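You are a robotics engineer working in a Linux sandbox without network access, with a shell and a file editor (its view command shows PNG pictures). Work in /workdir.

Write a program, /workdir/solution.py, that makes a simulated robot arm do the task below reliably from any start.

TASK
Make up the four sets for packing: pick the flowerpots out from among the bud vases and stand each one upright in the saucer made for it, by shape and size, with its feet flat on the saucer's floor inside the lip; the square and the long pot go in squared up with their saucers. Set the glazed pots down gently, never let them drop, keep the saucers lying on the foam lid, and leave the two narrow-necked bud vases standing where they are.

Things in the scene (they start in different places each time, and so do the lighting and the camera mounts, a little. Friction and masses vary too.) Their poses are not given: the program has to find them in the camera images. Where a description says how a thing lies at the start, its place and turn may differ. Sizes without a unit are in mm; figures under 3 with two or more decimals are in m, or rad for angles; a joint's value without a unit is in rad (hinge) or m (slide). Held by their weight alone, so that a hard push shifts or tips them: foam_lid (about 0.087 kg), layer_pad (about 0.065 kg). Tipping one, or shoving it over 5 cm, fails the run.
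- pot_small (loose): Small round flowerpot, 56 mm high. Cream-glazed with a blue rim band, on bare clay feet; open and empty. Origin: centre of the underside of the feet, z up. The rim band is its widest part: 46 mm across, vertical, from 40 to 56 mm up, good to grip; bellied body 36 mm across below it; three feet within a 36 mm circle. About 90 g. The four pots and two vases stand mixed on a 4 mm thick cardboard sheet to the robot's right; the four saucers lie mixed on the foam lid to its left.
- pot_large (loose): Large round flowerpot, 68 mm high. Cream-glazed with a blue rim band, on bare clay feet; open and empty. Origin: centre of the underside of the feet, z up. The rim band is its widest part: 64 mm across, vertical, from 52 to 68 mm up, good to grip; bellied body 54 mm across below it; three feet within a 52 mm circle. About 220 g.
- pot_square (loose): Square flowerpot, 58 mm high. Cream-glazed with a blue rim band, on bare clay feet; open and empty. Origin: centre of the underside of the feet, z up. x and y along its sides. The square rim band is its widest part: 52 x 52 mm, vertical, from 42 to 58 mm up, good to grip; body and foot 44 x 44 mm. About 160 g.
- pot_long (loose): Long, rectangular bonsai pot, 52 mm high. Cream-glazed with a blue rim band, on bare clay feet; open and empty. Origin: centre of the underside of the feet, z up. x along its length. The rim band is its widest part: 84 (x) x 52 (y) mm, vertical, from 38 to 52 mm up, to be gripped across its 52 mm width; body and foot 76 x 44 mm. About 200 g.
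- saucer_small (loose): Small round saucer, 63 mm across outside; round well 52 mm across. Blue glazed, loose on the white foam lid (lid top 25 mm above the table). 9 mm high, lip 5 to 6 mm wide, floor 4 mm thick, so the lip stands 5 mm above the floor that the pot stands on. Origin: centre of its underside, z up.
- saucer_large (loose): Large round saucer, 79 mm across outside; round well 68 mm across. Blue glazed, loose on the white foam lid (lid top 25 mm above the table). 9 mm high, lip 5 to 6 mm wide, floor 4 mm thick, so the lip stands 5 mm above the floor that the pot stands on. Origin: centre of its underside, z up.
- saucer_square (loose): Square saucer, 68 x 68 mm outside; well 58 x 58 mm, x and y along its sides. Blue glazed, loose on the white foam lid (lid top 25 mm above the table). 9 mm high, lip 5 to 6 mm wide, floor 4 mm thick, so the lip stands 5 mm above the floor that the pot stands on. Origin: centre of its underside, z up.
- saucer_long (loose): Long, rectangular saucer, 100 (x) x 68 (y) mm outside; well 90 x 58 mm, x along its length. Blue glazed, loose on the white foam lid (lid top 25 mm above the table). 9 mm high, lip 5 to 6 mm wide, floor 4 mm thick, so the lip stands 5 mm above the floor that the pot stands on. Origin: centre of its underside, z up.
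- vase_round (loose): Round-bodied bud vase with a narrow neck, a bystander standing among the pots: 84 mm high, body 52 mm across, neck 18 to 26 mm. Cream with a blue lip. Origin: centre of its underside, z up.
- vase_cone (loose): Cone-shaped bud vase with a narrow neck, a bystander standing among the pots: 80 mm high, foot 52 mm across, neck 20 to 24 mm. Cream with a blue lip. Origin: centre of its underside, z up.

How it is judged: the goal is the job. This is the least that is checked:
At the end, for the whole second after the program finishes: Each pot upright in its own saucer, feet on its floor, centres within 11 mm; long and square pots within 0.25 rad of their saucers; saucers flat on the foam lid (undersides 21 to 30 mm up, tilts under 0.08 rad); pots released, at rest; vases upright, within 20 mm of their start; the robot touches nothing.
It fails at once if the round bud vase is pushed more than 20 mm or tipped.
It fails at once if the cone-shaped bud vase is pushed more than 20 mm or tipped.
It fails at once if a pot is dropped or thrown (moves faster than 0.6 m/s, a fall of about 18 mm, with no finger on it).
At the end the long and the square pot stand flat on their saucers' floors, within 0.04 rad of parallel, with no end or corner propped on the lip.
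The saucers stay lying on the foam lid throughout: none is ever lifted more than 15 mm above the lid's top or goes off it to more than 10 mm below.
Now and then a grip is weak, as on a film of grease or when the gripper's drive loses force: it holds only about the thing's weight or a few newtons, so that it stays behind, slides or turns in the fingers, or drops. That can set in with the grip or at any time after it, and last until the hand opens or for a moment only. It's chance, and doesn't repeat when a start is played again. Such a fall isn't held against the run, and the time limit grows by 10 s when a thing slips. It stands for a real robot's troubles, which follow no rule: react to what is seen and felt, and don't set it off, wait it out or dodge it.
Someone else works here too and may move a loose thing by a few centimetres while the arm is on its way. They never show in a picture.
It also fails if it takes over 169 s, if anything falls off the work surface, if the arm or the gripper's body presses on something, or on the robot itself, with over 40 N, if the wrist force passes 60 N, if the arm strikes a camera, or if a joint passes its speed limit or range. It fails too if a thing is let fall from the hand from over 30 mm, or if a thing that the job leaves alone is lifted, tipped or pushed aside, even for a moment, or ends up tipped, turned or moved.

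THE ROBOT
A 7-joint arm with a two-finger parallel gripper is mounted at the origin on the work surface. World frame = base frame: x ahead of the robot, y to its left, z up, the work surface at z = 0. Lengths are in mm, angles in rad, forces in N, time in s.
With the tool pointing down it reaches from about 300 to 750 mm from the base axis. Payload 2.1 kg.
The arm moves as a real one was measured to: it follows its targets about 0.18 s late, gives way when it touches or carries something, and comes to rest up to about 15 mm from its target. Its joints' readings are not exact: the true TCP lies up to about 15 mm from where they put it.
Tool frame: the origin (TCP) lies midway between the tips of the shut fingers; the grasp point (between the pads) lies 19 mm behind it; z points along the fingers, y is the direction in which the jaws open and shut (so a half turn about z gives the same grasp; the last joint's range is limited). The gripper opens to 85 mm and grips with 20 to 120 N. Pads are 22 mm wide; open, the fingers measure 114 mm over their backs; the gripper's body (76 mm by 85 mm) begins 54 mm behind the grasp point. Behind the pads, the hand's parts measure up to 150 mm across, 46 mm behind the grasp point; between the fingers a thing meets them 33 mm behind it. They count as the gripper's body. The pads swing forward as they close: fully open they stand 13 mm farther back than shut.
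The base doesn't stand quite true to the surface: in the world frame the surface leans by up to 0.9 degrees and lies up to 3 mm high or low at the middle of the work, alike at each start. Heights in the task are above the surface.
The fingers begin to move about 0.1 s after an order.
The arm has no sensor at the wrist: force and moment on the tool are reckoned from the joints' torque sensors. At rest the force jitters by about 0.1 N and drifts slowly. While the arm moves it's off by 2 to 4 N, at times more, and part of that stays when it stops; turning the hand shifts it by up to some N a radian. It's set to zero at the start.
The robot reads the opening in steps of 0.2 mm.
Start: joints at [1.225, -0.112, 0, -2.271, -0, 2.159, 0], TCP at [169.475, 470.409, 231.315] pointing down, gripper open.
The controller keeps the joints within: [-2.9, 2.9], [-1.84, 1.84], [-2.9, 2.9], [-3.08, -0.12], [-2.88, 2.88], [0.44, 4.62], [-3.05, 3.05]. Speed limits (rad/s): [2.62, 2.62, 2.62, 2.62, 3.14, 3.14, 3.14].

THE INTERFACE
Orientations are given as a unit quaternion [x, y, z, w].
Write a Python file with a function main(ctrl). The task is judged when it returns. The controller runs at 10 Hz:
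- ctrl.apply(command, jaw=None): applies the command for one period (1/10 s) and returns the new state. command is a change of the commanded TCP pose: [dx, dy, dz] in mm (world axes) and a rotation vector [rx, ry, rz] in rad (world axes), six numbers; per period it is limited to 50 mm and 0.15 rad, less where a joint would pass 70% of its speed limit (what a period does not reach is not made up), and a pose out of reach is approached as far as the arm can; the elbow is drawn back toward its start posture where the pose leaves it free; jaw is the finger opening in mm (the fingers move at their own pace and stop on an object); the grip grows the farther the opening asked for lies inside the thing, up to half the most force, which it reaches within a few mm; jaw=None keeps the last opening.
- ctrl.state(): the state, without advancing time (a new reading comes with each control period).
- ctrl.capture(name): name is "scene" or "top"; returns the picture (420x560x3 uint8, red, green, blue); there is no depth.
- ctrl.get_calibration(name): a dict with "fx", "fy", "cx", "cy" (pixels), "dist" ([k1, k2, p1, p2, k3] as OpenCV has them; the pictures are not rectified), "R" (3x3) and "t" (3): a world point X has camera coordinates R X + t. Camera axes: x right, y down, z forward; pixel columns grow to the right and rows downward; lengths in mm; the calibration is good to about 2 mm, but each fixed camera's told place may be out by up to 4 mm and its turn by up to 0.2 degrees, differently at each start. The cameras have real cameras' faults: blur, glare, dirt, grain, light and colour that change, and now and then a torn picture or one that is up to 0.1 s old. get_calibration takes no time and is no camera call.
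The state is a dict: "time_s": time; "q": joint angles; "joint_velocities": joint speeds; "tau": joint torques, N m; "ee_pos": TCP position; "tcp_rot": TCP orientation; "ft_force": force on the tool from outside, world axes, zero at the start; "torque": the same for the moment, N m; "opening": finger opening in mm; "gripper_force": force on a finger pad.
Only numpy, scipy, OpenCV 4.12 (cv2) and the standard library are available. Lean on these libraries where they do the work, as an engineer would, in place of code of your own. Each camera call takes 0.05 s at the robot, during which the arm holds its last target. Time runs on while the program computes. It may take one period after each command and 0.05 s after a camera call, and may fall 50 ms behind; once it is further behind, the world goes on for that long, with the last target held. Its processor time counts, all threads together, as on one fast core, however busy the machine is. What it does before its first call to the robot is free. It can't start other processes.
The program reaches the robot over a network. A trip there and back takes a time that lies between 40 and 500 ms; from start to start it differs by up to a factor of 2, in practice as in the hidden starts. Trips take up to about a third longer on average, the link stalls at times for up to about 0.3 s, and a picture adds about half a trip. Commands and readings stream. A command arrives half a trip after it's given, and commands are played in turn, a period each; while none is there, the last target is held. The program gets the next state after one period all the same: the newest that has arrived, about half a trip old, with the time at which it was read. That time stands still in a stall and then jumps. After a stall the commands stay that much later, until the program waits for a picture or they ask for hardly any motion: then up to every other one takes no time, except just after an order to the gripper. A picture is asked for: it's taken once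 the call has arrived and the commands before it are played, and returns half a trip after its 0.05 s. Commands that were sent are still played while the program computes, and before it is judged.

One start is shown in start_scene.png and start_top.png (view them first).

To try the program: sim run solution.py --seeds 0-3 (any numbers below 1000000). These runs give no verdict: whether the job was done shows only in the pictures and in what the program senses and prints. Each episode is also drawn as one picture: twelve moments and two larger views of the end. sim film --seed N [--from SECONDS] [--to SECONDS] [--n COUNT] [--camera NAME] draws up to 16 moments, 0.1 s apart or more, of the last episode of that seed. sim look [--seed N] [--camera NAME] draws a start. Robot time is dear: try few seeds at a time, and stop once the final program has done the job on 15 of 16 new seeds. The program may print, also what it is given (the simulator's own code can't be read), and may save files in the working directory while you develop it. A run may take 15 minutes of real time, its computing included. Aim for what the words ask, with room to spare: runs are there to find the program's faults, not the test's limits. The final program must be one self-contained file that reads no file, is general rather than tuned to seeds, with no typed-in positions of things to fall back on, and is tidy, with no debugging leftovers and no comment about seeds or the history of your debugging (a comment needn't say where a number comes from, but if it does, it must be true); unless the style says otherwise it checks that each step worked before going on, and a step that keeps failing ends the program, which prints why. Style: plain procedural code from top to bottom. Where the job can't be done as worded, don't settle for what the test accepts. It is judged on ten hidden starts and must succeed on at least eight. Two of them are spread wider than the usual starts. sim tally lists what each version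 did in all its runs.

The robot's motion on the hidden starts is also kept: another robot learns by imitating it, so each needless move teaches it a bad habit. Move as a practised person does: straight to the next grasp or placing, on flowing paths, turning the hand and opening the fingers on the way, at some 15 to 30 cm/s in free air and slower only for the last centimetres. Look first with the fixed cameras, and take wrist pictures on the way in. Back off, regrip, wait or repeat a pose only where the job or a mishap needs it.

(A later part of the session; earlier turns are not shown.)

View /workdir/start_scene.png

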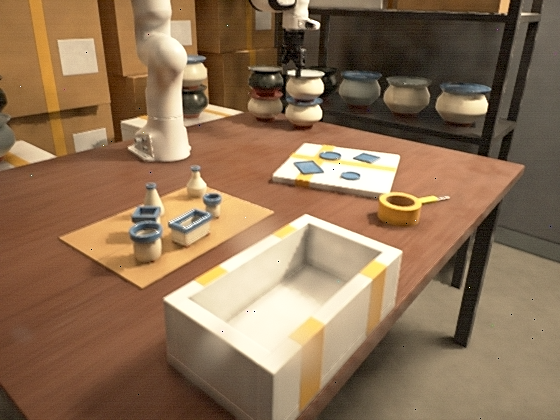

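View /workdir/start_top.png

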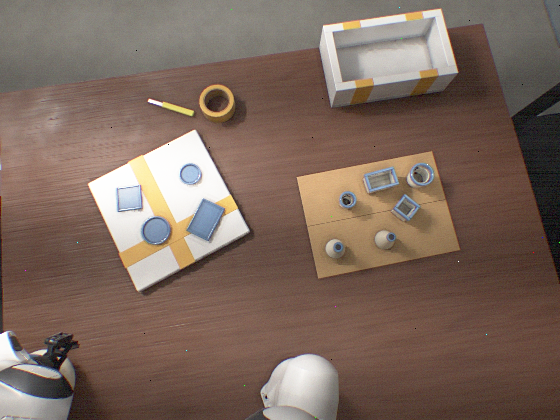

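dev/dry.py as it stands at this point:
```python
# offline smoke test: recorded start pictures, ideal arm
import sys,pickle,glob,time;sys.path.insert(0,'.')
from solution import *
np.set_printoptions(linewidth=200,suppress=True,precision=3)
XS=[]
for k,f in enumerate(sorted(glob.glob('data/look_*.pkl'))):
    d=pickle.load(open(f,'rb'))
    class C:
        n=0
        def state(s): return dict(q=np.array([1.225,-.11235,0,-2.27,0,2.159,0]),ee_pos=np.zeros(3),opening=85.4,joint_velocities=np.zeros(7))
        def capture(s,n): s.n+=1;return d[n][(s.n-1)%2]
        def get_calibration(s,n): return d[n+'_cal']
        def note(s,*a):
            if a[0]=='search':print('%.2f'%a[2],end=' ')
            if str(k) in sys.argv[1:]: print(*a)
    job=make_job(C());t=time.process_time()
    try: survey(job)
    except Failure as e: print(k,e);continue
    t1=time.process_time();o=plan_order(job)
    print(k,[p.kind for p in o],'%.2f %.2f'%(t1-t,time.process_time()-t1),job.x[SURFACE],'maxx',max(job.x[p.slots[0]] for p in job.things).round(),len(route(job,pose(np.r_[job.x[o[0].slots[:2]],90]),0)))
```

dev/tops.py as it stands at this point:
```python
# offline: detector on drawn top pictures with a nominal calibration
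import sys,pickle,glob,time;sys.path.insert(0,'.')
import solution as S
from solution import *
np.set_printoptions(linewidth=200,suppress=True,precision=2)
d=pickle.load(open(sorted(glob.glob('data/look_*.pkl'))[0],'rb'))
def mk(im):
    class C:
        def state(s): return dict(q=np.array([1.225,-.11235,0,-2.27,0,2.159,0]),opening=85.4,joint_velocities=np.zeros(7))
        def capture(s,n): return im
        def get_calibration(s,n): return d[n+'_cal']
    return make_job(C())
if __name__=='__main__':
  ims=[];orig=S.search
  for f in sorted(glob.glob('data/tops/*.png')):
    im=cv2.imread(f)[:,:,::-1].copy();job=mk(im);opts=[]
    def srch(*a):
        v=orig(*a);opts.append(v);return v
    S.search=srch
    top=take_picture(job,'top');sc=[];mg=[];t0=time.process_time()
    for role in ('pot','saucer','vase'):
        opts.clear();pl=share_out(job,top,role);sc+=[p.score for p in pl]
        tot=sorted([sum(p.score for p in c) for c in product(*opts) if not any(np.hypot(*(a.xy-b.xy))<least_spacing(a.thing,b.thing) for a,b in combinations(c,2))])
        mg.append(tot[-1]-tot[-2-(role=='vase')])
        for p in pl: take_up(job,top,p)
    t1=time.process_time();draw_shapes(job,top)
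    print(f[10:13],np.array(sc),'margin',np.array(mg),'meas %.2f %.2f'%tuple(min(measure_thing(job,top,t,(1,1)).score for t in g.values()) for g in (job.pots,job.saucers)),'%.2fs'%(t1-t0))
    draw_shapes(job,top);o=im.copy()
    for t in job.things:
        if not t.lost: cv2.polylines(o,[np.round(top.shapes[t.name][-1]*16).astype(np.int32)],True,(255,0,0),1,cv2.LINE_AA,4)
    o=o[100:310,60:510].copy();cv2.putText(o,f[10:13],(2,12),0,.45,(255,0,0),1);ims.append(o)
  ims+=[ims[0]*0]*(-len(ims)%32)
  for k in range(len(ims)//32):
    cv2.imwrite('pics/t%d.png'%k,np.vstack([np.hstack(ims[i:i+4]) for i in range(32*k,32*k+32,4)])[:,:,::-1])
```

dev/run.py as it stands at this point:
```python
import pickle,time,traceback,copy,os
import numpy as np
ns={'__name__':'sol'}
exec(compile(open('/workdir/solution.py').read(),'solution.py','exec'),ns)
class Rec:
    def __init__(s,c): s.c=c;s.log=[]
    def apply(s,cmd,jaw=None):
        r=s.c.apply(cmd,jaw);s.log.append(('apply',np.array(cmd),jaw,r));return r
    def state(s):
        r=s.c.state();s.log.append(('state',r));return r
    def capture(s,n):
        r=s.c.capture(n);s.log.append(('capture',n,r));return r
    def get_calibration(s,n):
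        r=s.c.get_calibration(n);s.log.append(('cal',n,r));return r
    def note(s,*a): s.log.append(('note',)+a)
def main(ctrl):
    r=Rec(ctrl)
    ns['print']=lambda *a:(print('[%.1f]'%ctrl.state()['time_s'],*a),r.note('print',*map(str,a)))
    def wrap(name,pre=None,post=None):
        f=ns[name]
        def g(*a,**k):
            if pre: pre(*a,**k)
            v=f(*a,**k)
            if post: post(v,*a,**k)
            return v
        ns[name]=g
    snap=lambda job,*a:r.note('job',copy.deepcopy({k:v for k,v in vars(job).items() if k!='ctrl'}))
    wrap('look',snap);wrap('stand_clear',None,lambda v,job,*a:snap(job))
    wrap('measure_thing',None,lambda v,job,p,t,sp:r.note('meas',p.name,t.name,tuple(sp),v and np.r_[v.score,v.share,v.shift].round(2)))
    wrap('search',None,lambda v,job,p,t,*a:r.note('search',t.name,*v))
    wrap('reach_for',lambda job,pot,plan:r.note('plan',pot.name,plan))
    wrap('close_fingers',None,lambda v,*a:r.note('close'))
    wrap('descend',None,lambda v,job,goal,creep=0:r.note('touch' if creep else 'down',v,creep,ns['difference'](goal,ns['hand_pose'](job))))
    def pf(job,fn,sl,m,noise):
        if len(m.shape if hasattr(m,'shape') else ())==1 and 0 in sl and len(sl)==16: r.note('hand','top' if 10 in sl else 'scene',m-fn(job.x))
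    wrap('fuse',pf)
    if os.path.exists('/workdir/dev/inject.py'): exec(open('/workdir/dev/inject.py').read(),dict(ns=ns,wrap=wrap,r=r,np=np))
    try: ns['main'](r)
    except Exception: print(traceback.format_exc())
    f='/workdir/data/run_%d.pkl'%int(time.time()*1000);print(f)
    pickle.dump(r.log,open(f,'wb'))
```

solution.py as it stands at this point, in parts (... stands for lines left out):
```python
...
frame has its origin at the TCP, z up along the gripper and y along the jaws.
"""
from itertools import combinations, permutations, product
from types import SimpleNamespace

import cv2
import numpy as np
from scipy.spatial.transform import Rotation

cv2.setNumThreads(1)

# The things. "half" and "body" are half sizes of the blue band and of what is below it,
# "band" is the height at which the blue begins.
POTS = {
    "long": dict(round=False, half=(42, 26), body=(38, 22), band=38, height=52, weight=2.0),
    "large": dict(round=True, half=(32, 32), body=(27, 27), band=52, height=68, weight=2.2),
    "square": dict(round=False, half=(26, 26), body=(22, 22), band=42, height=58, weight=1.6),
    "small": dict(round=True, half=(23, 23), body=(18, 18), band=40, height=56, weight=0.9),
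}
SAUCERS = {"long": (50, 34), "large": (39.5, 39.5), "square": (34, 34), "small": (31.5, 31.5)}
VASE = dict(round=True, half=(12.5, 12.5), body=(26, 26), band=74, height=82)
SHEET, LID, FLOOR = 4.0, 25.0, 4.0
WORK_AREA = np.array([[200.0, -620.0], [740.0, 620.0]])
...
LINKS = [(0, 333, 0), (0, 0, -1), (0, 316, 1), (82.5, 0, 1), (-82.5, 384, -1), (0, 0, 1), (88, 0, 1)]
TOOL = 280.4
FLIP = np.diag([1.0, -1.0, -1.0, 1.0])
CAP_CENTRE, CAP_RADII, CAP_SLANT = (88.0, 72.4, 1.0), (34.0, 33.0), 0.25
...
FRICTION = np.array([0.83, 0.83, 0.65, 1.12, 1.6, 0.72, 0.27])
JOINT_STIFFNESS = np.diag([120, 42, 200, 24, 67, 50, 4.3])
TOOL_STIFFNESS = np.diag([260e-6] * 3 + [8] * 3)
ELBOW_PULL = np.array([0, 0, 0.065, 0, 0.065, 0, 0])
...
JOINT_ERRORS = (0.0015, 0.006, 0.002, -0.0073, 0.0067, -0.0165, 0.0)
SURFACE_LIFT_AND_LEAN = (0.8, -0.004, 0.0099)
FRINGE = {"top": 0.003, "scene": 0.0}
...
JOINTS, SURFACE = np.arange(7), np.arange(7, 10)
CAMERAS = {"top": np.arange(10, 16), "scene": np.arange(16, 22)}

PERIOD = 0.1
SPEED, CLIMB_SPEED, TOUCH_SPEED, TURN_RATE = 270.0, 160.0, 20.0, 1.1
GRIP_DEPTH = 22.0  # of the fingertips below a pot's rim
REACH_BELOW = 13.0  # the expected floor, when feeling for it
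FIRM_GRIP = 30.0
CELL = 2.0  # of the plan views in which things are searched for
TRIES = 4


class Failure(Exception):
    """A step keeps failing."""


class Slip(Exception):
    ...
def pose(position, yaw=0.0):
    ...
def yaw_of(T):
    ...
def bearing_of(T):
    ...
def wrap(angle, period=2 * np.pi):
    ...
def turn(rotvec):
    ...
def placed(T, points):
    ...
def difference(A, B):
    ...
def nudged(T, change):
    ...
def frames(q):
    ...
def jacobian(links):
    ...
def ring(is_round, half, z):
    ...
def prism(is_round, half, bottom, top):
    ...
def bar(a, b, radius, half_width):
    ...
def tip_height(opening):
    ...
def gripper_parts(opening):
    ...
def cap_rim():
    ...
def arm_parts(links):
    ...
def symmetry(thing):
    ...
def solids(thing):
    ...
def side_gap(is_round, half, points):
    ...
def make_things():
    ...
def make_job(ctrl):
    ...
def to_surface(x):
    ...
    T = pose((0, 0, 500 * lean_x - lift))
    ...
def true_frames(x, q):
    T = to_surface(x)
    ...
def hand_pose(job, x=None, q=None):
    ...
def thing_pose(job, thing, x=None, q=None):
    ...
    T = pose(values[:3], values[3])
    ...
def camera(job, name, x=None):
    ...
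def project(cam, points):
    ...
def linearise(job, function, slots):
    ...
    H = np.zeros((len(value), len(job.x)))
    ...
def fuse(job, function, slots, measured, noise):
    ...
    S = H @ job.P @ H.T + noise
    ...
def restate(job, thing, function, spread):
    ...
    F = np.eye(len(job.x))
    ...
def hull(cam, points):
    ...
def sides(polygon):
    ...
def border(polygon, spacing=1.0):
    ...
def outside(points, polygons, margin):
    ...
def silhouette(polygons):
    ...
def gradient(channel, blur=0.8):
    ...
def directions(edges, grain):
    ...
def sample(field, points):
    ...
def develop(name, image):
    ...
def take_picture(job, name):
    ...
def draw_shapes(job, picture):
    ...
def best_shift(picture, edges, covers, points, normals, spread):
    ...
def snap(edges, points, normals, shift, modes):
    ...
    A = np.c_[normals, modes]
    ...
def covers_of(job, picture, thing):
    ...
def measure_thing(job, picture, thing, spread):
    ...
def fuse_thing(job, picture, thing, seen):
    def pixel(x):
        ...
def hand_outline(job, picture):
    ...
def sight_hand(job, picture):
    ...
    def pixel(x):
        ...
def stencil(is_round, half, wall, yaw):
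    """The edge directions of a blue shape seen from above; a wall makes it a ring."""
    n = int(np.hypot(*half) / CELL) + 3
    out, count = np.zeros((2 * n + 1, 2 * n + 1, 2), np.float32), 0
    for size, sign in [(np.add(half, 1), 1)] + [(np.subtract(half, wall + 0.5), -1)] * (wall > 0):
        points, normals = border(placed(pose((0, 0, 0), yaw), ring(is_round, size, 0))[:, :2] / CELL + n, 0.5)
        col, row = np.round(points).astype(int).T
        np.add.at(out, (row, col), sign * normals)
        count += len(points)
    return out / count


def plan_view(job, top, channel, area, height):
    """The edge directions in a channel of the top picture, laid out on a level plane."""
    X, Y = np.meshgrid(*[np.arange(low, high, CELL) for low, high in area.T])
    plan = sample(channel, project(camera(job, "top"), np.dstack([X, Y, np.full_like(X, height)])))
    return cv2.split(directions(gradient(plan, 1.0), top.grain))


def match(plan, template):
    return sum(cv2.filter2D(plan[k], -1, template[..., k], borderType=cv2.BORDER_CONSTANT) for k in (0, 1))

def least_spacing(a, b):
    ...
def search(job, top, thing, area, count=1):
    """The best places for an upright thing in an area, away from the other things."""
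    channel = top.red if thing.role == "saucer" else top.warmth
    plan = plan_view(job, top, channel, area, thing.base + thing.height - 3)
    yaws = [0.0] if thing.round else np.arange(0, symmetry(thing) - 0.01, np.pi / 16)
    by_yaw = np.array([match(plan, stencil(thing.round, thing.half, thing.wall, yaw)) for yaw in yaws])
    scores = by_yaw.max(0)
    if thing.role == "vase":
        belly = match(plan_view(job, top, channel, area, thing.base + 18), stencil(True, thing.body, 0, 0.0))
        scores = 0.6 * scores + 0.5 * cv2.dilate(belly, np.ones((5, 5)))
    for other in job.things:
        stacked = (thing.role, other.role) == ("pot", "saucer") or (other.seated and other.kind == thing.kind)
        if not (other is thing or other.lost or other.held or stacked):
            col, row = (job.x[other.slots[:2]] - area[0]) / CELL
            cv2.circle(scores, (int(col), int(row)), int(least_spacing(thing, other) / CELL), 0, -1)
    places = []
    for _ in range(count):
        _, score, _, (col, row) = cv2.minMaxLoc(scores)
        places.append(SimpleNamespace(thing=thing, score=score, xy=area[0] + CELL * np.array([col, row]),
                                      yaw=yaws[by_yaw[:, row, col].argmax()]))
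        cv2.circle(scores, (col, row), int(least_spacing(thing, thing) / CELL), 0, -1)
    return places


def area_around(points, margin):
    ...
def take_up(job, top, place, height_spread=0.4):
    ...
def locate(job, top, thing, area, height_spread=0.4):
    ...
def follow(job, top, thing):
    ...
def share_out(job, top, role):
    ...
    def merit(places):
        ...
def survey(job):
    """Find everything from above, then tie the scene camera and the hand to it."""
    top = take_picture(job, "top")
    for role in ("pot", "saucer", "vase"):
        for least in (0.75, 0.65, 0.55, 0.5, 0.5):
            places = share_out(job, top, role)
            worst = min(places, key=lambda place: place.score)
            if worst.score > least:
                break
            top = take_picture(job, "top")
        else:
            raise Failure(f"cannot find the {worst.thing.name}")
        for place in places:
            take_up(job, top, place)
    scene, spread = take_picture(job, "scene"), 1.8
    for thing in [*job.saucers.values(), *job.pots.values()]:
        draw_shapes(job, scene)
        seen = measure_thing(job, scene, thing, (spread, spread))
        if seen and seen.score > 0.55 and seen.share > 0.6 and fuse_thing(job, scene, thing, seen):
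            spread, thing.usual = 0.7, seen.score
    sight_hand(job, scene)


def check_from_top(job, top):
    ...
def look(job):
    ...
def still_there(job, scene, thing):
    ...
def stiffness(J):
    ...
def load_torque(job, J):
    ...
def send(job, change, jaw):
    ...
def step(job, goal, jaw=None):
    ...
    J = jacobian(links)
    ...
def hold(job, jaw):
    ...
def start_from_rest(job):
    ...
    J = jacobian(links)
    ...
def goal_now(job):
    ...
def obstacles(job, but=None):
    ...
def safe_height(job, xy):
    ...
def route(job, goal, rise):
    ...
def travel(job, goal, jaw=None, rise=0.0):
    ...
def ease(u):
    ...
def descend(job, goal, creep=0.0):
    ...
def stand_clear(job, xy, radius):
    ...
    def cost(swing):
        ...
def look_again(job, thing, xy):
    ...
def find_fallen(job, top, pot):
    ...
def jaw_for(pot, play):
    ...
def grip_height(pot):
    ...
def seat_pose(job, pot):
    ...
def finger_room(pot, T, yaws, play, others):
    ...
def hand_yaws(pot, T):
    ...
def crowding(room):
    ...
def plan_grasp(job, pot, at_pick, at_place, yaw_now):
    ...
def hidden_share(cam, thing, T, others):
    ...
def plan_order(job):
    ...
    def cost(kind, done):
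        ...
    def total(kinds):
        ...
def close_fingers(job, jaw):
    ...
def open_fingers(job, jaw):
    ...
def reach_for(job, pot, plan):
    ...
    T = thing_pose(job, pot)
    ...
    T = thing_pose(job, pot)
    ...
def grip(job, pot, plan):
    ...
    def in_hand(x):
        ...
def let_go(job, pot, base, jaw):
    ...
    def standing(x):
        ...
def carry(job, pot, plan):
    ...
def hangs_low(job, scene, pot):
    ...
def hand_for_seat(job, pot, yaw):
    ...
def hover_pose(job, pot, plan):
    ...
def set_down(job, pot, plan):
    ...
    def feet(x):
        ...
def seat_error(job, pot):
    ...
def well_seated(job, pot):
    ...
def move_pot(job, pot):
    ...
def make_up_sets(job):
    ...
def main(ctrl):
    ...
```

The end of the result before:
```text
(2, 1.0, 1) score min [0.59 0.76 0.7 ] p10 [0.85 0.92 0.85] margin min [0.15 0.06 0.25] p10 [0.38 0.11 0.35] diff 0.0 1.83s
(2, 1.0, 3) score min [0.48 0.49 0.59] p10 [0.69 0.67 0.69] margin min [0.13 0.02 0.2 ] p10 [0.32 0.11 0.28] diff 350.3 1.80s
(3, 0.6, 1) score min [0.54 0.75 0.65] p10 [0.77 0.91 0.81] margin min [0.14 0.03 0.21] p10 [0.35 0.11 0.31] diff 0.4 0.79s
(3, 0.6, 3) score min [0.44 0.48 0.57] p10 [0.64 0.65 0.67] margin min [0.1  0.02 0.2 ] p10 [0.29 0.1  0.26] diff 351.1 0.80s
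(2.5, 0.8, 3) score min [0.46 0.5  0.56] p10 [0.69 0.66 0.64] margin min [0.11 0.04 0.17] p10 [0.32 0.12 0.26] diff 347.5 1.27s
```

```bash
cd /workdir && cat > dev/second.py <<'E'
import sys;sys.path.insert(0,'dev')
from tops import *
for s in (221,253,218,250,244,228,241,247):
    im=cv2.imread(f'data/tops/{s}.png')[:,:,::-1].copy();job=mk(im);top=take_picture(job,'top')
    for p in share_out(job,top,'pot'): take_up(job,top,p)
    print(s)
    for t in job.saucers.values():
        print('  %-7s'%t.kind,*['(%4d %4d) %.2f '%(*p.xy,p.score) for p in search(job,top,t,np.array([[200,-130],[780,620.]]),4)])
E
OMP_NUM_THREADS=1 python dev/second.py
```

```text
221
  long    ( 400  240) 0.96  ( 558  320) 0.64  ( 636  102) 0.63  ( 456  510) 0.61 
  large   ( 458  496) 0.98  ( 566  328) 0.89  ( 684  -24) 0.84  ( 534    8) 0.74 
  square  ( 566  328) 0.97  ( 690  -24) 0.77  ( 390  228) 0.74  ( 458  496) 0.72 
  small   ( 350  354) 0.96  ( 538    4) 0.91  ( 692  -22) 0.66  ( 380  222) 0.57 
253
  long    ( 580  324) 0.95  ( 334  414) 0.78  ( 482  426) 0.71  ( 330  282) 0.66 
  large   ( 482  430) 0.99  ( 346  404) 0.87  ( 342  286) 0.86  ( 444   26) 0.79 
  square  ( 346  404) 0.96  ( 482  430) 0.87  ( 576  338) 0.78  ( 344  288) 0.75 
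  small   ( 342  286) 0.99  ( 438   26) 0.93  ( 550  -34) 0.81  ( 390  118) 0.62 
218
  long    ( 516  178) 0.96  ( 356  236) 0.76  ( 464  -64) 0.70  ( 340  352) 0.64 
  large   ( 534  346) 0.98  ( 352  232) 0.88  ( 462  -26) 0.84  ( 358  346) 0.80 
  square  ( 354  232) 0.95  ( 498  176) 0.78  ( 460  -28) 0.77  ( 358  348) 0.74 
  small   ( 360  346) 0.98  ( 464  -22) 0.89  ( 490  184) 0.65  ( 346  220) 0.57 
250
  long    ( 432  384) 0.94  ( 546  202) 0.79  ( 478  -80) 0.72  ( 426  528) 0.65 
  large   ( 600  310) 0.99  ( 536  216) 0.89  ( 462  -70) 0.89  ( 416  390) 0.79 
  square  ( 536  216) 0.96  ( 418  390) 0.86  ( 602  310) 0.84  ( 464  -72) 0.79 
  small   ( 540  450) 0.99  ( 468  -72) 0.82  ( 390  380) 0.64  ( 392  492) 0.57 
244
  long    ( 594  318) 0.97  ( 418  200) 0.66  ( 660  -20) 0.64  ( 520  352) 0.56 
  large   ( 384  344) 0.99  ( 418  190) 0.90  ( 652  -10) 0.76  ( 576  304) 0.67 
  square  ( 418  190) 0.95  ( 656  -14) 0.80  ( 578  304) 0.77  ( 382  346) 0.73 
  small   ( 502  366) 0.98  ( 656  -12) 0.88  ( 582  288) 0.61  ( 406  190) 0.56 
228
  long    ( 548  282) 0.98  ( 348  376) 0.77  ( 442  318) 0.69  ( 400  256) 0.61 
  large   ( 440  322) 0.99  ( 346  376) 0.89  ( 380  234) 0.89  ( 584  -88) 0.79 
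  square  ( 348  376) 0.95  ( 442  322) 0.86  ( 382  234) 0.79  ( 592  -86) 0.76 
  small   ( 386  234) 0.99  ( 590  -90) 0.88  ( 402  -36) 0.59  ( 538  260) 0.56 
241
  long    ( 380  272) 0.94  ( 426  572) 0.67  ( 388  422) 0.64  ( 638  534) 0.57 
  large   ( 548  376) 0.92  ( 502  -82) 0.80  ( 382  252) 0.71  ( 382  418) 0.69 
  square  ( 380  416) 0.94  ( 382  254) 0.81  ( 506  -90) 0.70  ( 426  556) 0.66 
  small   ( 542  258) 0.97  ( 508  -86) 0.80  ( 476   12) 0.70  ( 508  142) 0.60 
247
  long    ( 472  302) 0.91  ( 260  530) 0.65  ( 476   56) 0.65  ( 404    2) 0.58 
  large   ( 604  190) 0.85  ( 262  530) 0.67  ( 390  184) 0.59  ( 488  296) 0.49 
  square  ( 392  184) 0.87  ( 484  298) 0.76  ( 266  552) 0.67  ( 602  190) 0.65 
  small   ( 606  344) 0.76  ( 258  534) 0.63  ( 392  186) 0.46  ( 604  200) 0.42
```

```bash
cd /workdir && python - <<'E'
s=open('solution.py').read()
def rep(old,new):
    global s
    assert s.count(old)==1,old
    s=s.replace(old,new)
rep("from scipy.spatial.transform","from scipy import fft\nfrom scipy.spatial.transform")
rep('''    """The edge directions of a blue shape seen from above; a wall makes it a ring."""
    n = int(np.hypot(*half) / CELL) + 3
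    out, count = np.zeros((2 * n + 1, 2 * n + 1, 2), np.float32), 0
''','''    """The edge directions of a blue shape seen from above, as complex numbers. A wall makes it a ring."""
    out, count = np.zeros((2 * STENCIL_REACH + 1,) * 2, np.complex64), 0
''')
rep('''[:, :2] / CELL + n, 0.5)
        col, row = np.round(points).astype(int).T
        np.add.at(out, (row, col), sign * normals)
''','''[:, :2] / CELL, 0.5)
        col, row = np.round(points).astype(int).T + STENCIL_REACH
        np.add.at(out, (row, col), sign * normals @ (1, 1j))
''')
rep('''    return cv2.split(directions(gradient(plan, 1.0), top.grain))


def match(plan, template):
    return sum(cv2.filter2D(plan[k], -1, template[..., k], borderType=cv2.BORDER_CONSTANT) for k in (0, 1))
''','''    return directions(gradient(plan, 1.0), top.grain).view(np.complex64)[..., 0]


def match(plan, stencils):
    """How well each stencil agrees with a plan view, at every cell."""
    size = [fft.next_fast_len(n + STENCIL_REACH) for n in plan.shape]
    spectrum = fft.fft2(np.pad(plan, (STENCIL_REACH, 0)), size)
    rows, cols = plan.shape
    return np.array([fft.ifft2(spectrum * fft.fft2(each, size).conj()).real[:rows, :cols] for each in stencils])
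''')
rep('''by_yaw = np.array([match(plan, stencil(thing.round, thing.half, thing.wall, yaw)) for yaw in yaws])''','''by_yaw = match(plan, [stencil(thing.round, thing.half, thing.wall, yaw) for yaw in yaws])''')
rep('''belly = match(plan_view(job, top, channel, area, thing.base + 18), stencil(True, thing.body, 0, 0.0))''','''belly, = match(plan_view(job, top, channel, area, thing.base + 18), [stencil(True, thing.body, 0, 0.0)])''')
rep('''CELL = 2.0  # of the plan views in which things are searched for
''','''CELL = 2.0  # of the plan views in which things are searched for
STENCIL_REACH = 32  # cells from the middle of a stencil to its edge
''')
rep('for role in ("pot", "saucer", "vase"):','for role in ("pot", "vase", "saucer"):')
open('solution.py','w').write(s)
E
sed -i "s/('pot','saucer','vase')/('pot','vase','saucer')/" dev/tops.py; OMP_NUM_THREADS=1 python dev/tops.py
OMP_NUM_THREADS=1 python - <<'E'
import sys;sys.path.insert(0,'dev')
from tops import *
import cProfile,pstats
job=mk(cv2.imread('data/tops/200.png')[:,:,::-1].copy())
def f():
    top=take_picture(job,'top')
    for role in ('pot','vase','saucer'):
        for p in share_out(job,top,role): take_up(job,top,p)
cProfile.run('f()','/tmp/p');pstats.Stats('/tmp/p').sort_stats('cumtime').print_stats(18)
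E
```

```text
103 [0.96 0.98 0.9  0.99 1.   0.88 0.94 1.   0.96 0.96] margin [0.57 0.48 0.2 ] meas 0.97 0.97 0.83s
200 [0.93 0.99 0.95 0.99 1.06 1.01 0.98 0.99 0.95 0.99] margin [0.49 0.51 0.16] meas 0.96 0.97 0.80s
201 [0.92 0.99 0.92 0.98 1.05 0.95 0.98 0.99 0.97 0.99] margin [0.36 0.54 0.18] meas 0.97 0.98 0.79s
202 [0.88 0.97 0.92 0.96 1.02 0.86 0.96 0.98 0.95 0.99] margin [0.45 0.35 0.16] meas 0.95 0.95 0.72s
203 [0.96 0.99 0.92 0.99 1.08 0.97 0.96 0.99 0.97 0.99] margin [0.42 0.53 0.17] meas 0.96 0.96 0.65s
204 [0.95 0.97 0.94 0.97 0.98 0.9  0.94 0.99 0.95 0.99] margin [0.5  0.48 0.17] meas 0.96 0.94 0.62s
205 [0.96 0.99 0.97 0.99 1.   0.94 0.96 0.99 0.97 0.98] margin [0.4  0.45 0.18] meas 0.98 0.96 0.77s
206 [0.89 0.98 0.88 0.98 1.08 1.02 0.95 0.99 0.94 0.99] margin [0.44 0.67 0.15] meas 0.93 0.95 0.81s
207 [0.83 0.97 0.95 0.98 1.04 0.96 0.96 0.98 0.95 0.99] margin [0.42 0.45 0.16] meas 0.96 0.97 0.76s
208 [0.96 0.99 0.95 0.99 1.04 0.98 0.96 0.99 0.97 0.99] margin [0.45 0.49 0.19] meas 0.96 0.97 0.63s
209 [0.87 0.99 0.95 0.98 0.99 0.91 0.96 0.99 0.95 0.98] margin [0.47 0.42 0.17] meas 0.97 0.97 0.68s
210 [0.91 0.99 0.92 0.99 1.05 0.97 0.98 0.99 0.97 0.99] margin [0.45 0.33 0.17] meas 0.97 0.97 0.75s
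211 [0.89 0.87 0.87 0.92 1.03 0.89 0.96 0.99 0.97 0.99] margin [0.39 0.43 0.27] meas 0.94 0.94 0.83s
212 [0.95 0.99 0.95 0.99 1.07 1.05 0.94 0.99 0.97 0.99] margin [0.44 0.57 0.21] meas 0.96 0.97 0.72s
213 [0.92 0.94 0.83 0.98 1.04 0.84 0.97 0.99 0.98 0.99] margin [0.39 0.32 0.19] meas 0.95 0.96 0.92s
214 [0.95 0.99 0.94 0.97 1.05 0.94 0.96 0.99 0.98 0.99] margin [0.4  0.52 0.22] meas 0.97 0.98 0.77s
215 [0.97 0.98 0.95 0.99 1.01 0.93 0.94 0.95 0.95 0.97] margin [0.35 0.48 0.29] meas 0.95 0.96 0.69s
216 [0.96 0.99 0.94 0.98 1.08 1.02 0.98 0.99 0.96 0.99] margin [0.44 0.58 0.14] meas 0.97 0.96 0.72s
217 [0.89 0.99 0.96 0.99 1.02 0.85 0.98 1.   0.96 0.99] margin [0.48 0.34 0.16] meas 0.97 0.97 0.82s
218 [0.95 0.99 0.93 0.99 1.05 1.02 0.98 0.98 0.95 0.98] margin [0.47 0.56 0.35] meas 0.97 0.94 0.70s
219 [0.97 0.99 0.96 0.99 1.08 0.97 0.98 0.99 0.96 0.99] margin [0.46 0.54 0.17] meas 0.96 0.97 0.71s
220 [0.96 0.99 0.95 0.99 1.08 0.95 0.98 0.99 0.96 0.99] margin [0.46 0.44 0.15] meas 0.97 0.98 0.73s
221 [0.97 0.99 0.96 0.99 1.03 0.99 0.96 0.98 0.97 0.96] margin [0.45 0.55 0.32] meas 0.97 0.96 0.68s
222 [0.96 0.98 0.95 0.96 0.98 0.95 0.95 0.99 0.97 0.98] margin [0.51 0.53 0.23] meas 0.96 0.95 0.69s
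223 [0.92 0.97 0.93 0.98 0.99 0.84 0.95 0.98 0.88 0.98] margin [0.45 0.37 0.37] meas 0.95 0.93 0.70s
224 [0.89 0.99 0.92 0.99 1.09 0.97 0.93 0.99 0.94 0.99] margin [0.44 0.56 0.15] meas 0.98 0.98 0.69s
225 [0.87 0.99 0.95 0.99 1.07 1.02 0.97 0.99 0.96 0.99] margin [0.45 0.61 0.19] meas 0.96 0.97 0.68s
226 [0.93 0.99 0.95 0.98 1.05 0.98 0.95 0.99 0.97 0.99] margin [0.43 0.54 0.21] meas 0.97 0.97 0.73s
227 [0.97 0.99 0.95 0.98 1.04 0.97 0.93 0.99 0.97 0.98] margin [0.46 0.44 0.17] meas 0.97 0.98 0.62s
228 [0.94 0.9  0.95 0.98 0.88 0.85 0.98 0.99 0.95 0.99] margin [0.5  0.25 0.16] meas 0.96 0.97 0.60s
229 [0.94 0.98 0.95 0.98 1.06 1.03 0.97 0.99 0.97 0.99] margin [0.47 0.62 0.15] meas 0.97 0.97 0.66s
230 [0.96 0.99 0.97 0.99 0.95 0.92 0.96 0.99 0.97 0.99] margin [0.53 0.46 0.18] meas 0.97 0.98 0.75s
231 [0.97 0.99 0.84 0.98 1.01 1.   0.96 0.98 0.96 0.99] margin [0.34 0.55 0.25] meas 0.94 0.96 0.72s
232 [0.89 0.94 0.88 0.94 0.96 0.8  0.97 0.99 0.96 0.99] margin [0.46 0.33 0.16] meas 0.93 0.94 0.77s
233 [0.97 0.99 0.94 0.98 1.06 0.97 0.94 0.98 0.97 0.99] margin [0.15 0.31 0.25] meas 0.97 0.97 0.75s
234 [0.91 0.99 0.93 0.99 1.06 0.98 0.97 0.99 0.98 0.99] margin [0.41 0.53 0.18] meas 0.96 0.98 0.75s
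235 [0.92 0.97 0.96 0.99 1.08 0.97 0.98 0.99 0.95 0.98] margin [0.48 0.35 0.17] meas 0.97 0.96 0.79s
236 [0.96 0.99 0.96 0.98 0.97 0.94 0.94 0.99 0.96 0.98] margin [0.46 0.5  0.18] meas 0.96 0.97 0.82s
237 [0.97 0.99 0.96 0.97 1.05 1.04 0.92 0.99 0.96 0.98] margin [0.38 0.5  0.27] meas 0.97 0.97 0.79s
238 [0.97 0.99 0.93 0.99 0.96 0.96 0.98 0.99 0.96 0.99] margin [0.46 0.33 0.27] meas 0.97 0.96 0.76s
239 [0.94 0.97 0.85 0.97 1.01 0.89 0.97 0.98 0.88 0.97] margin [0.41 0.37 0.29] meas 0.90 0.94 0.84s
240 [0.94 0.99 0.94 0.99 1.04 0.99 0.97 0.99 0.97 0.99] margin [0.52 0.49 0.18] meas 0.96 0.96 0.80s
241 [0.84 0.96 0.92 0.97 0.99 0.86 0.94 0.92 0.94 0.97] margin [0.42 0.41 0.27] meas 0.95 0.94 0.73s
242 [0.97 0.99 0.95 0.99 1.05 1.02 0.96 0.93 0.97 0.99] margin [0.41 0.58 0.32] meas 0.96 0.94 0.77s
243 [0.92 0.95 0.89 0.96 1.04 0.86 0.95 0.99 0.96 0.99] margin [0.3  0.35 0.28] meas 0.95 0.97 0.84s
244 [0.81 0.97 0.96 0.97 0.89 0.88 0.97 0.99 0.95 0.98] margin [0.44 0.33 0.2 ] meas 0.96 0.96 0.76s
245 [0.85 0.99 0.94 0.99 1.04 1.04 0.97 0.99 0.96 0.99] margin [0.48 0.55 0.21] meas 0.97 0.95 0.86s
246 [0.9  0.95 0.86 0.95 0.86 0.75 0.96 0.99 0.97 0.99] margin [0.46 0.32 0.17] meas 0.94 0.94 0.85s
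247 [0.59 0.71 0.67 0.78 0.72 0.7  0.91 0.85 0.87 0.76] margin [0.16 0.25 0.13] meas 0.75 0.88 0.83s
248 [0.96 0.98 0.96 0.98 1.06 0.98 0.95 0.89 0.96 0.92] margin [0.49 0.5  0.29] meas 0.97 0.93 0.87s
249 [0.97 0.99 0.96 0.99 0.98 0.86 0.98 0.99 0.97 0.99] margin [0.41 0.33 0.19] meas 0.97 0.97 0.81s
250 [0.96 0.99 0.91 0.99 1.08 0.98 0.94 0.99 0.96 0.99] margin [0.5  0.56 0.23] meas 0.96 0.97 0.82s
251 [0.93 0.99 0.89 0.98 1.06 0.91 0.96 0.99 0.96 0.99] margin [0.45 0.42 0.17] meas 0.96 0.97 0.76s
252 [0.96 0.99 0.95 0.99 1.   0.95 0.98 0.99 0.95 0.99] margin [0.44 0.46 0.16] meas 0.97 0.97 0.84s
253 [0.96 0.99 0.91 0.98 1.08 1.07 0.95 0.99 0.96 0.99] margin [0.39 0.61 0.18] meas 0.97 0.97 0.81s
254 [0.95 0.99 0.96 0.99 1.08 0.92 0.93 0.99 0.88 0.98] margin [0.44 0.51 0.34] meas 0.97 0.95 0.78s
255 [0.96 0.99 0.95 0.99 1.03 0.95 0.95 0.99 0.96 0.99] margin [0.44 0.55 0.2 ] meas 0.97 0.97 0.83s
256 [0.91 0.99 0.95 0.99 1.01 0.98 0.97 0.99 0.97 0.99] margin [0.52 0.5  0.19] meas 0.96 0.98 0.85s
257 [0.96 0.99 0.96 0.99 1.07 1.07 0.95 0.98 0.97 0.99] margin [0.49 0.65 0.28] meas 0.97 0.97 0.83s
258 [0.88 0.97 0.92 0.97 1.05 0.9  0.97 0.99 0.95 0.99] margin [0.39 0.49 0.23] meas 0.95 0.94 0.82s
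259 [0.88 0.99 0.95 0.99 1.06 0.94 0.98 0.98 0.96 0.99] margin [0.44 0.51 0.27] meas 0.96 0.97 0.88s
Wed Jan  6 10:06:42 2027    /tmp/p

         81477 function calls (81461 primitive calls) in 0.998 seconds

   Ordered by: cumulative time
   List reduced from 267 to 18 due to restriction <18>

   ncalls  tottime  percall  cumtime  percall filename:lineno(function)
        1    0.000    0.000    0.998    0.998 {built-in method builtins.exec}
        1    0.003    0.003    0.998    0.998 <string>:1(<module>)
        1    0.000    0.000    0.995    0.995 <stdin>:5(f)
        3    0.003    0.001    0.778    0.259 /workdir/solution.py:629(share_out)
       10    0.005    0.001    0.762    0.076 /workdir/solution.py:570(search)
       12    0.044    0.004    0.406    0.034 /workdir/solution.py:558(match)
       12    0.003    0.000    0.290    0.024 /workdir/solution.py:551(plan_view)
      124    0.257    0.002    0.257    0.002 {built-in method scipy.fft._pocketfft.pypocketfft.c2c}
      489    0.169    0.000    0.202    0.000 /workdir/solution.py:263(project)
       10    0.001    0.000    0.147    0.015 /workdir/solution.py:598(take_up)
       14    0.002    0.000    0.070    0.005 /workdir/solution.py:453(measure_thing)
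```

View /workdir/pics/t0.png

View /workdir/pics/t1.png

```bash
cd /workdir && sed -i "s/wrap('search',None,lambda v,job,p,t,\*a:r.note('search',t.name,\*v))/wrap('search',None,lambda v,job,p,t,*a:r.note('search',t.name,v[0].score,v[0].xy,v[0].yaw))/" dev/run.py && grep -n "'search'" dev/run.py; OMP_NUM_THREADS=1 python dev/dry.py; cat dev/show.py
```

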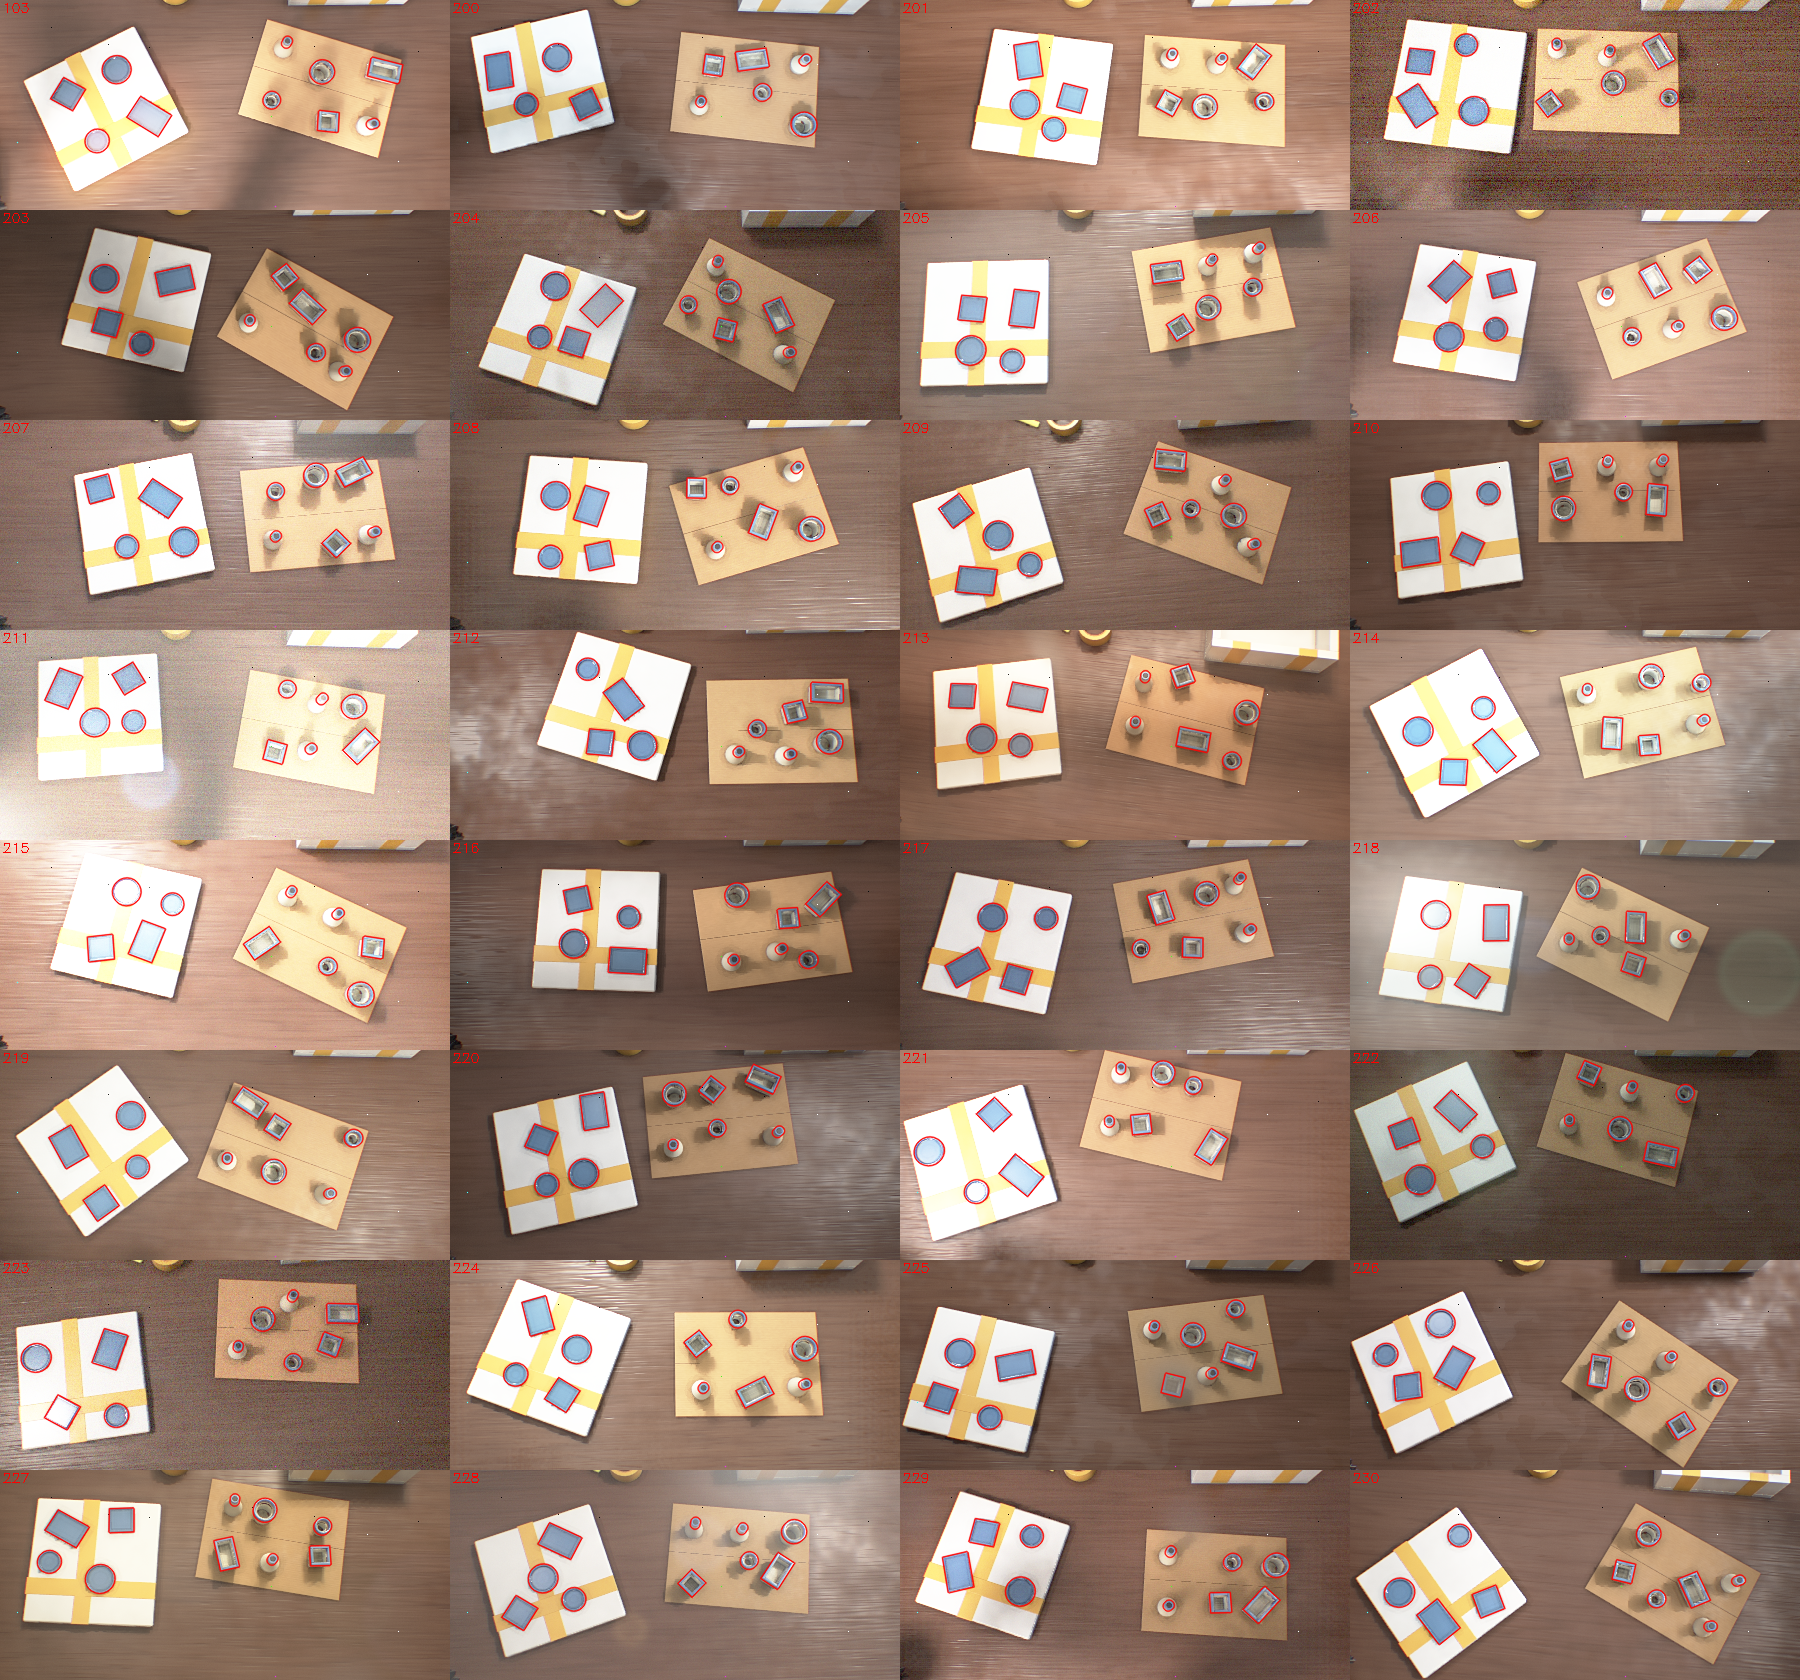

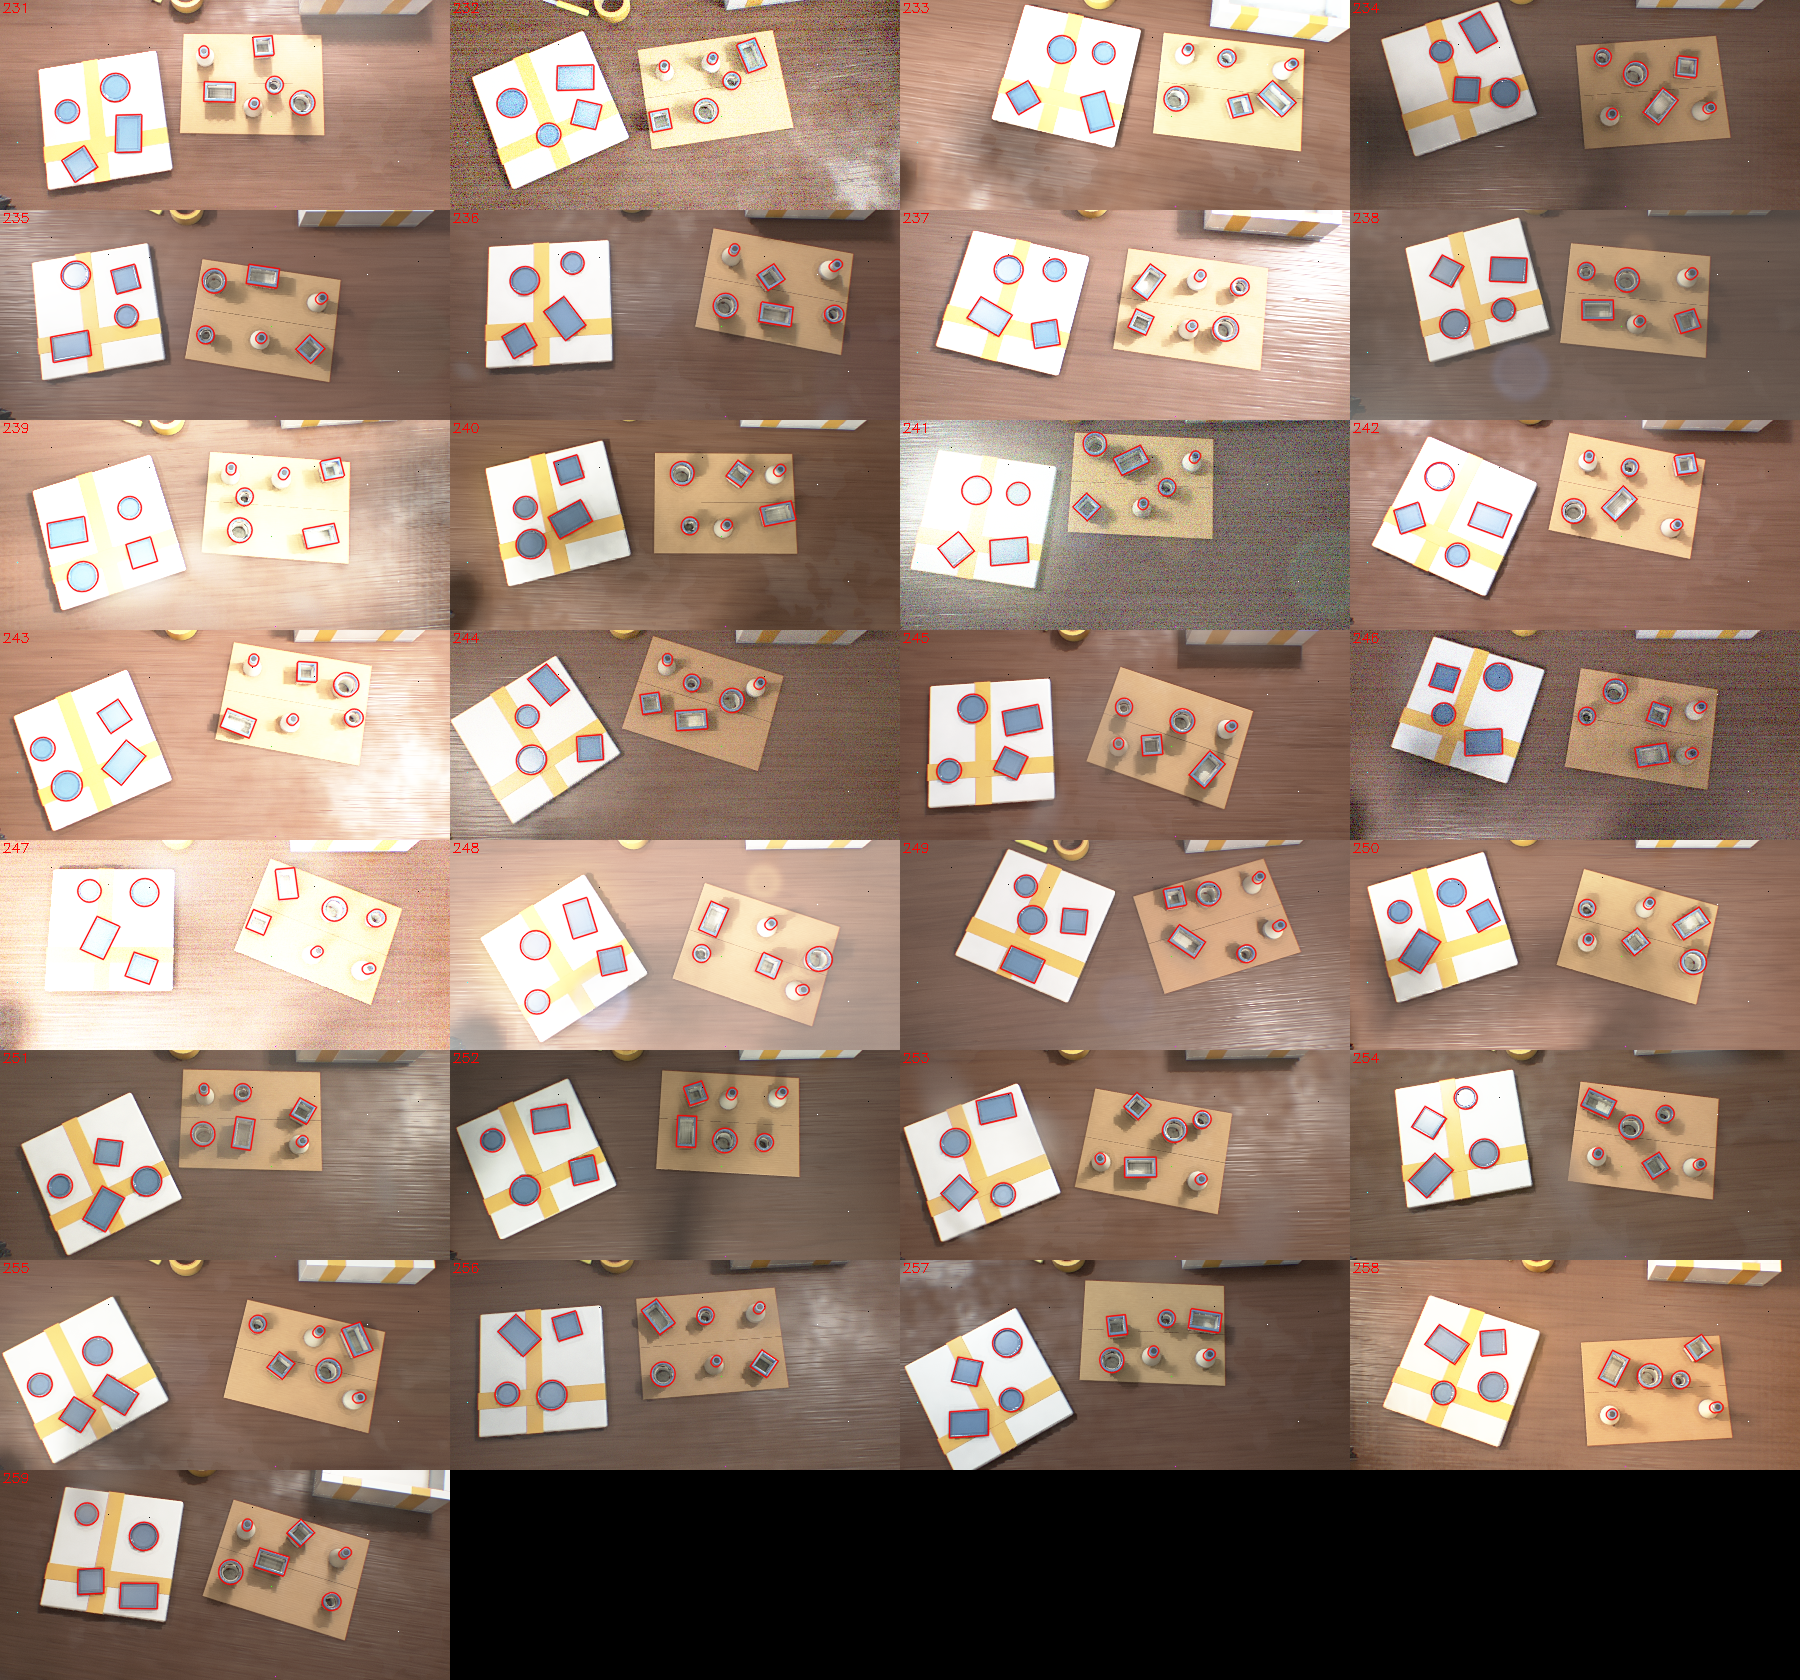

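```text
30:    wrap('search',None,lambda v,job,p,t,*a:r.note('search',t.name,v[0].score,v[0].xy,v[0].yaw))
0 ['small', 'large', 'square', 'long'] 0.99 0.11 [ 1.505 -0.005  0.01 ] maxx 582.0 39
1 ['large', 'long', 'square', 'small'] 0.85 0.11 [ 0.138 -0.003  0.01 ] maxx 649.0 33
2 ['long', 'large', 'square', 'small'] 0.89 0.12 [ 1.701 -0.005  0.01 ] maxx 607.0 40
3 ['long', 'large', 'small', 'square'] 0.79 0.13 [ 1.038 -0.004  0.009] maxx 634.0 37
4 ['large', 'long', 'square', 'small'] 0.93 0.14 [ 1.04  -0.005  0.01 ] maxx 634.0 35
5 ['large', 'square', 'long', 'small'] 0.92 0.14 [ 1.148 -0.004  0.01 ] maxx 649.0 35
6 ['square', 'long', 'small', 'large'] 0.90 0.15 [ 0.994 -0.004  0.01 ] maxx 568.0 32
7 ['square', 'small', 'long', 'large'] 0.90 0.15 [ 1.061 -0.004  0.009] maxx 585.0 42
8 ['long', 'large', 'square', 'small'] 0.86 0.16 [ 0.567 -0.004  0.009] maxx 649.0 37
9 ['long', 'large', 'square', 'small'] 0.94 0.16 [ 1.275 -0.004  0.011] maxx 585.0 41
10 ['long', 'large', 'square', 'small'] 1.08 0.14 [ 0.277 -0.005  0.01 ] maxx 579.0 41
11 ['large', 'long', 'square', 'small'] 0.90 0.13 [ 0.658 -0.004  0.011] maxx 626.0 36
import pickle,sys,glob,numpy as np
np.set_printoptions(linewidth=200,suppress=True,precision=3)
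f=sys.argv[1]
if f.lstrip('-').isdigit(): f=sorted(glob.glob('data/run_*.pkl'))[int(f)]
t=0
for e in pickle.load(open(f,'rb')):
    if e[0] in('apply','state'): t=e[-1]['time_s']
    if e[0]=='capture': print('%.2f capture'%t,e[1])
    if e[0]=='note' and e[1] not in sys.argv[2:]+['step','job']:
        print('%.2f'%t,*[round(float(a),2) if isinstance(a,float) else (np.r_[a[:3].round(1),a[3:].round(3)] if getattr(a,'shape',0)==(6,) else a) for a in e[1:]])
```

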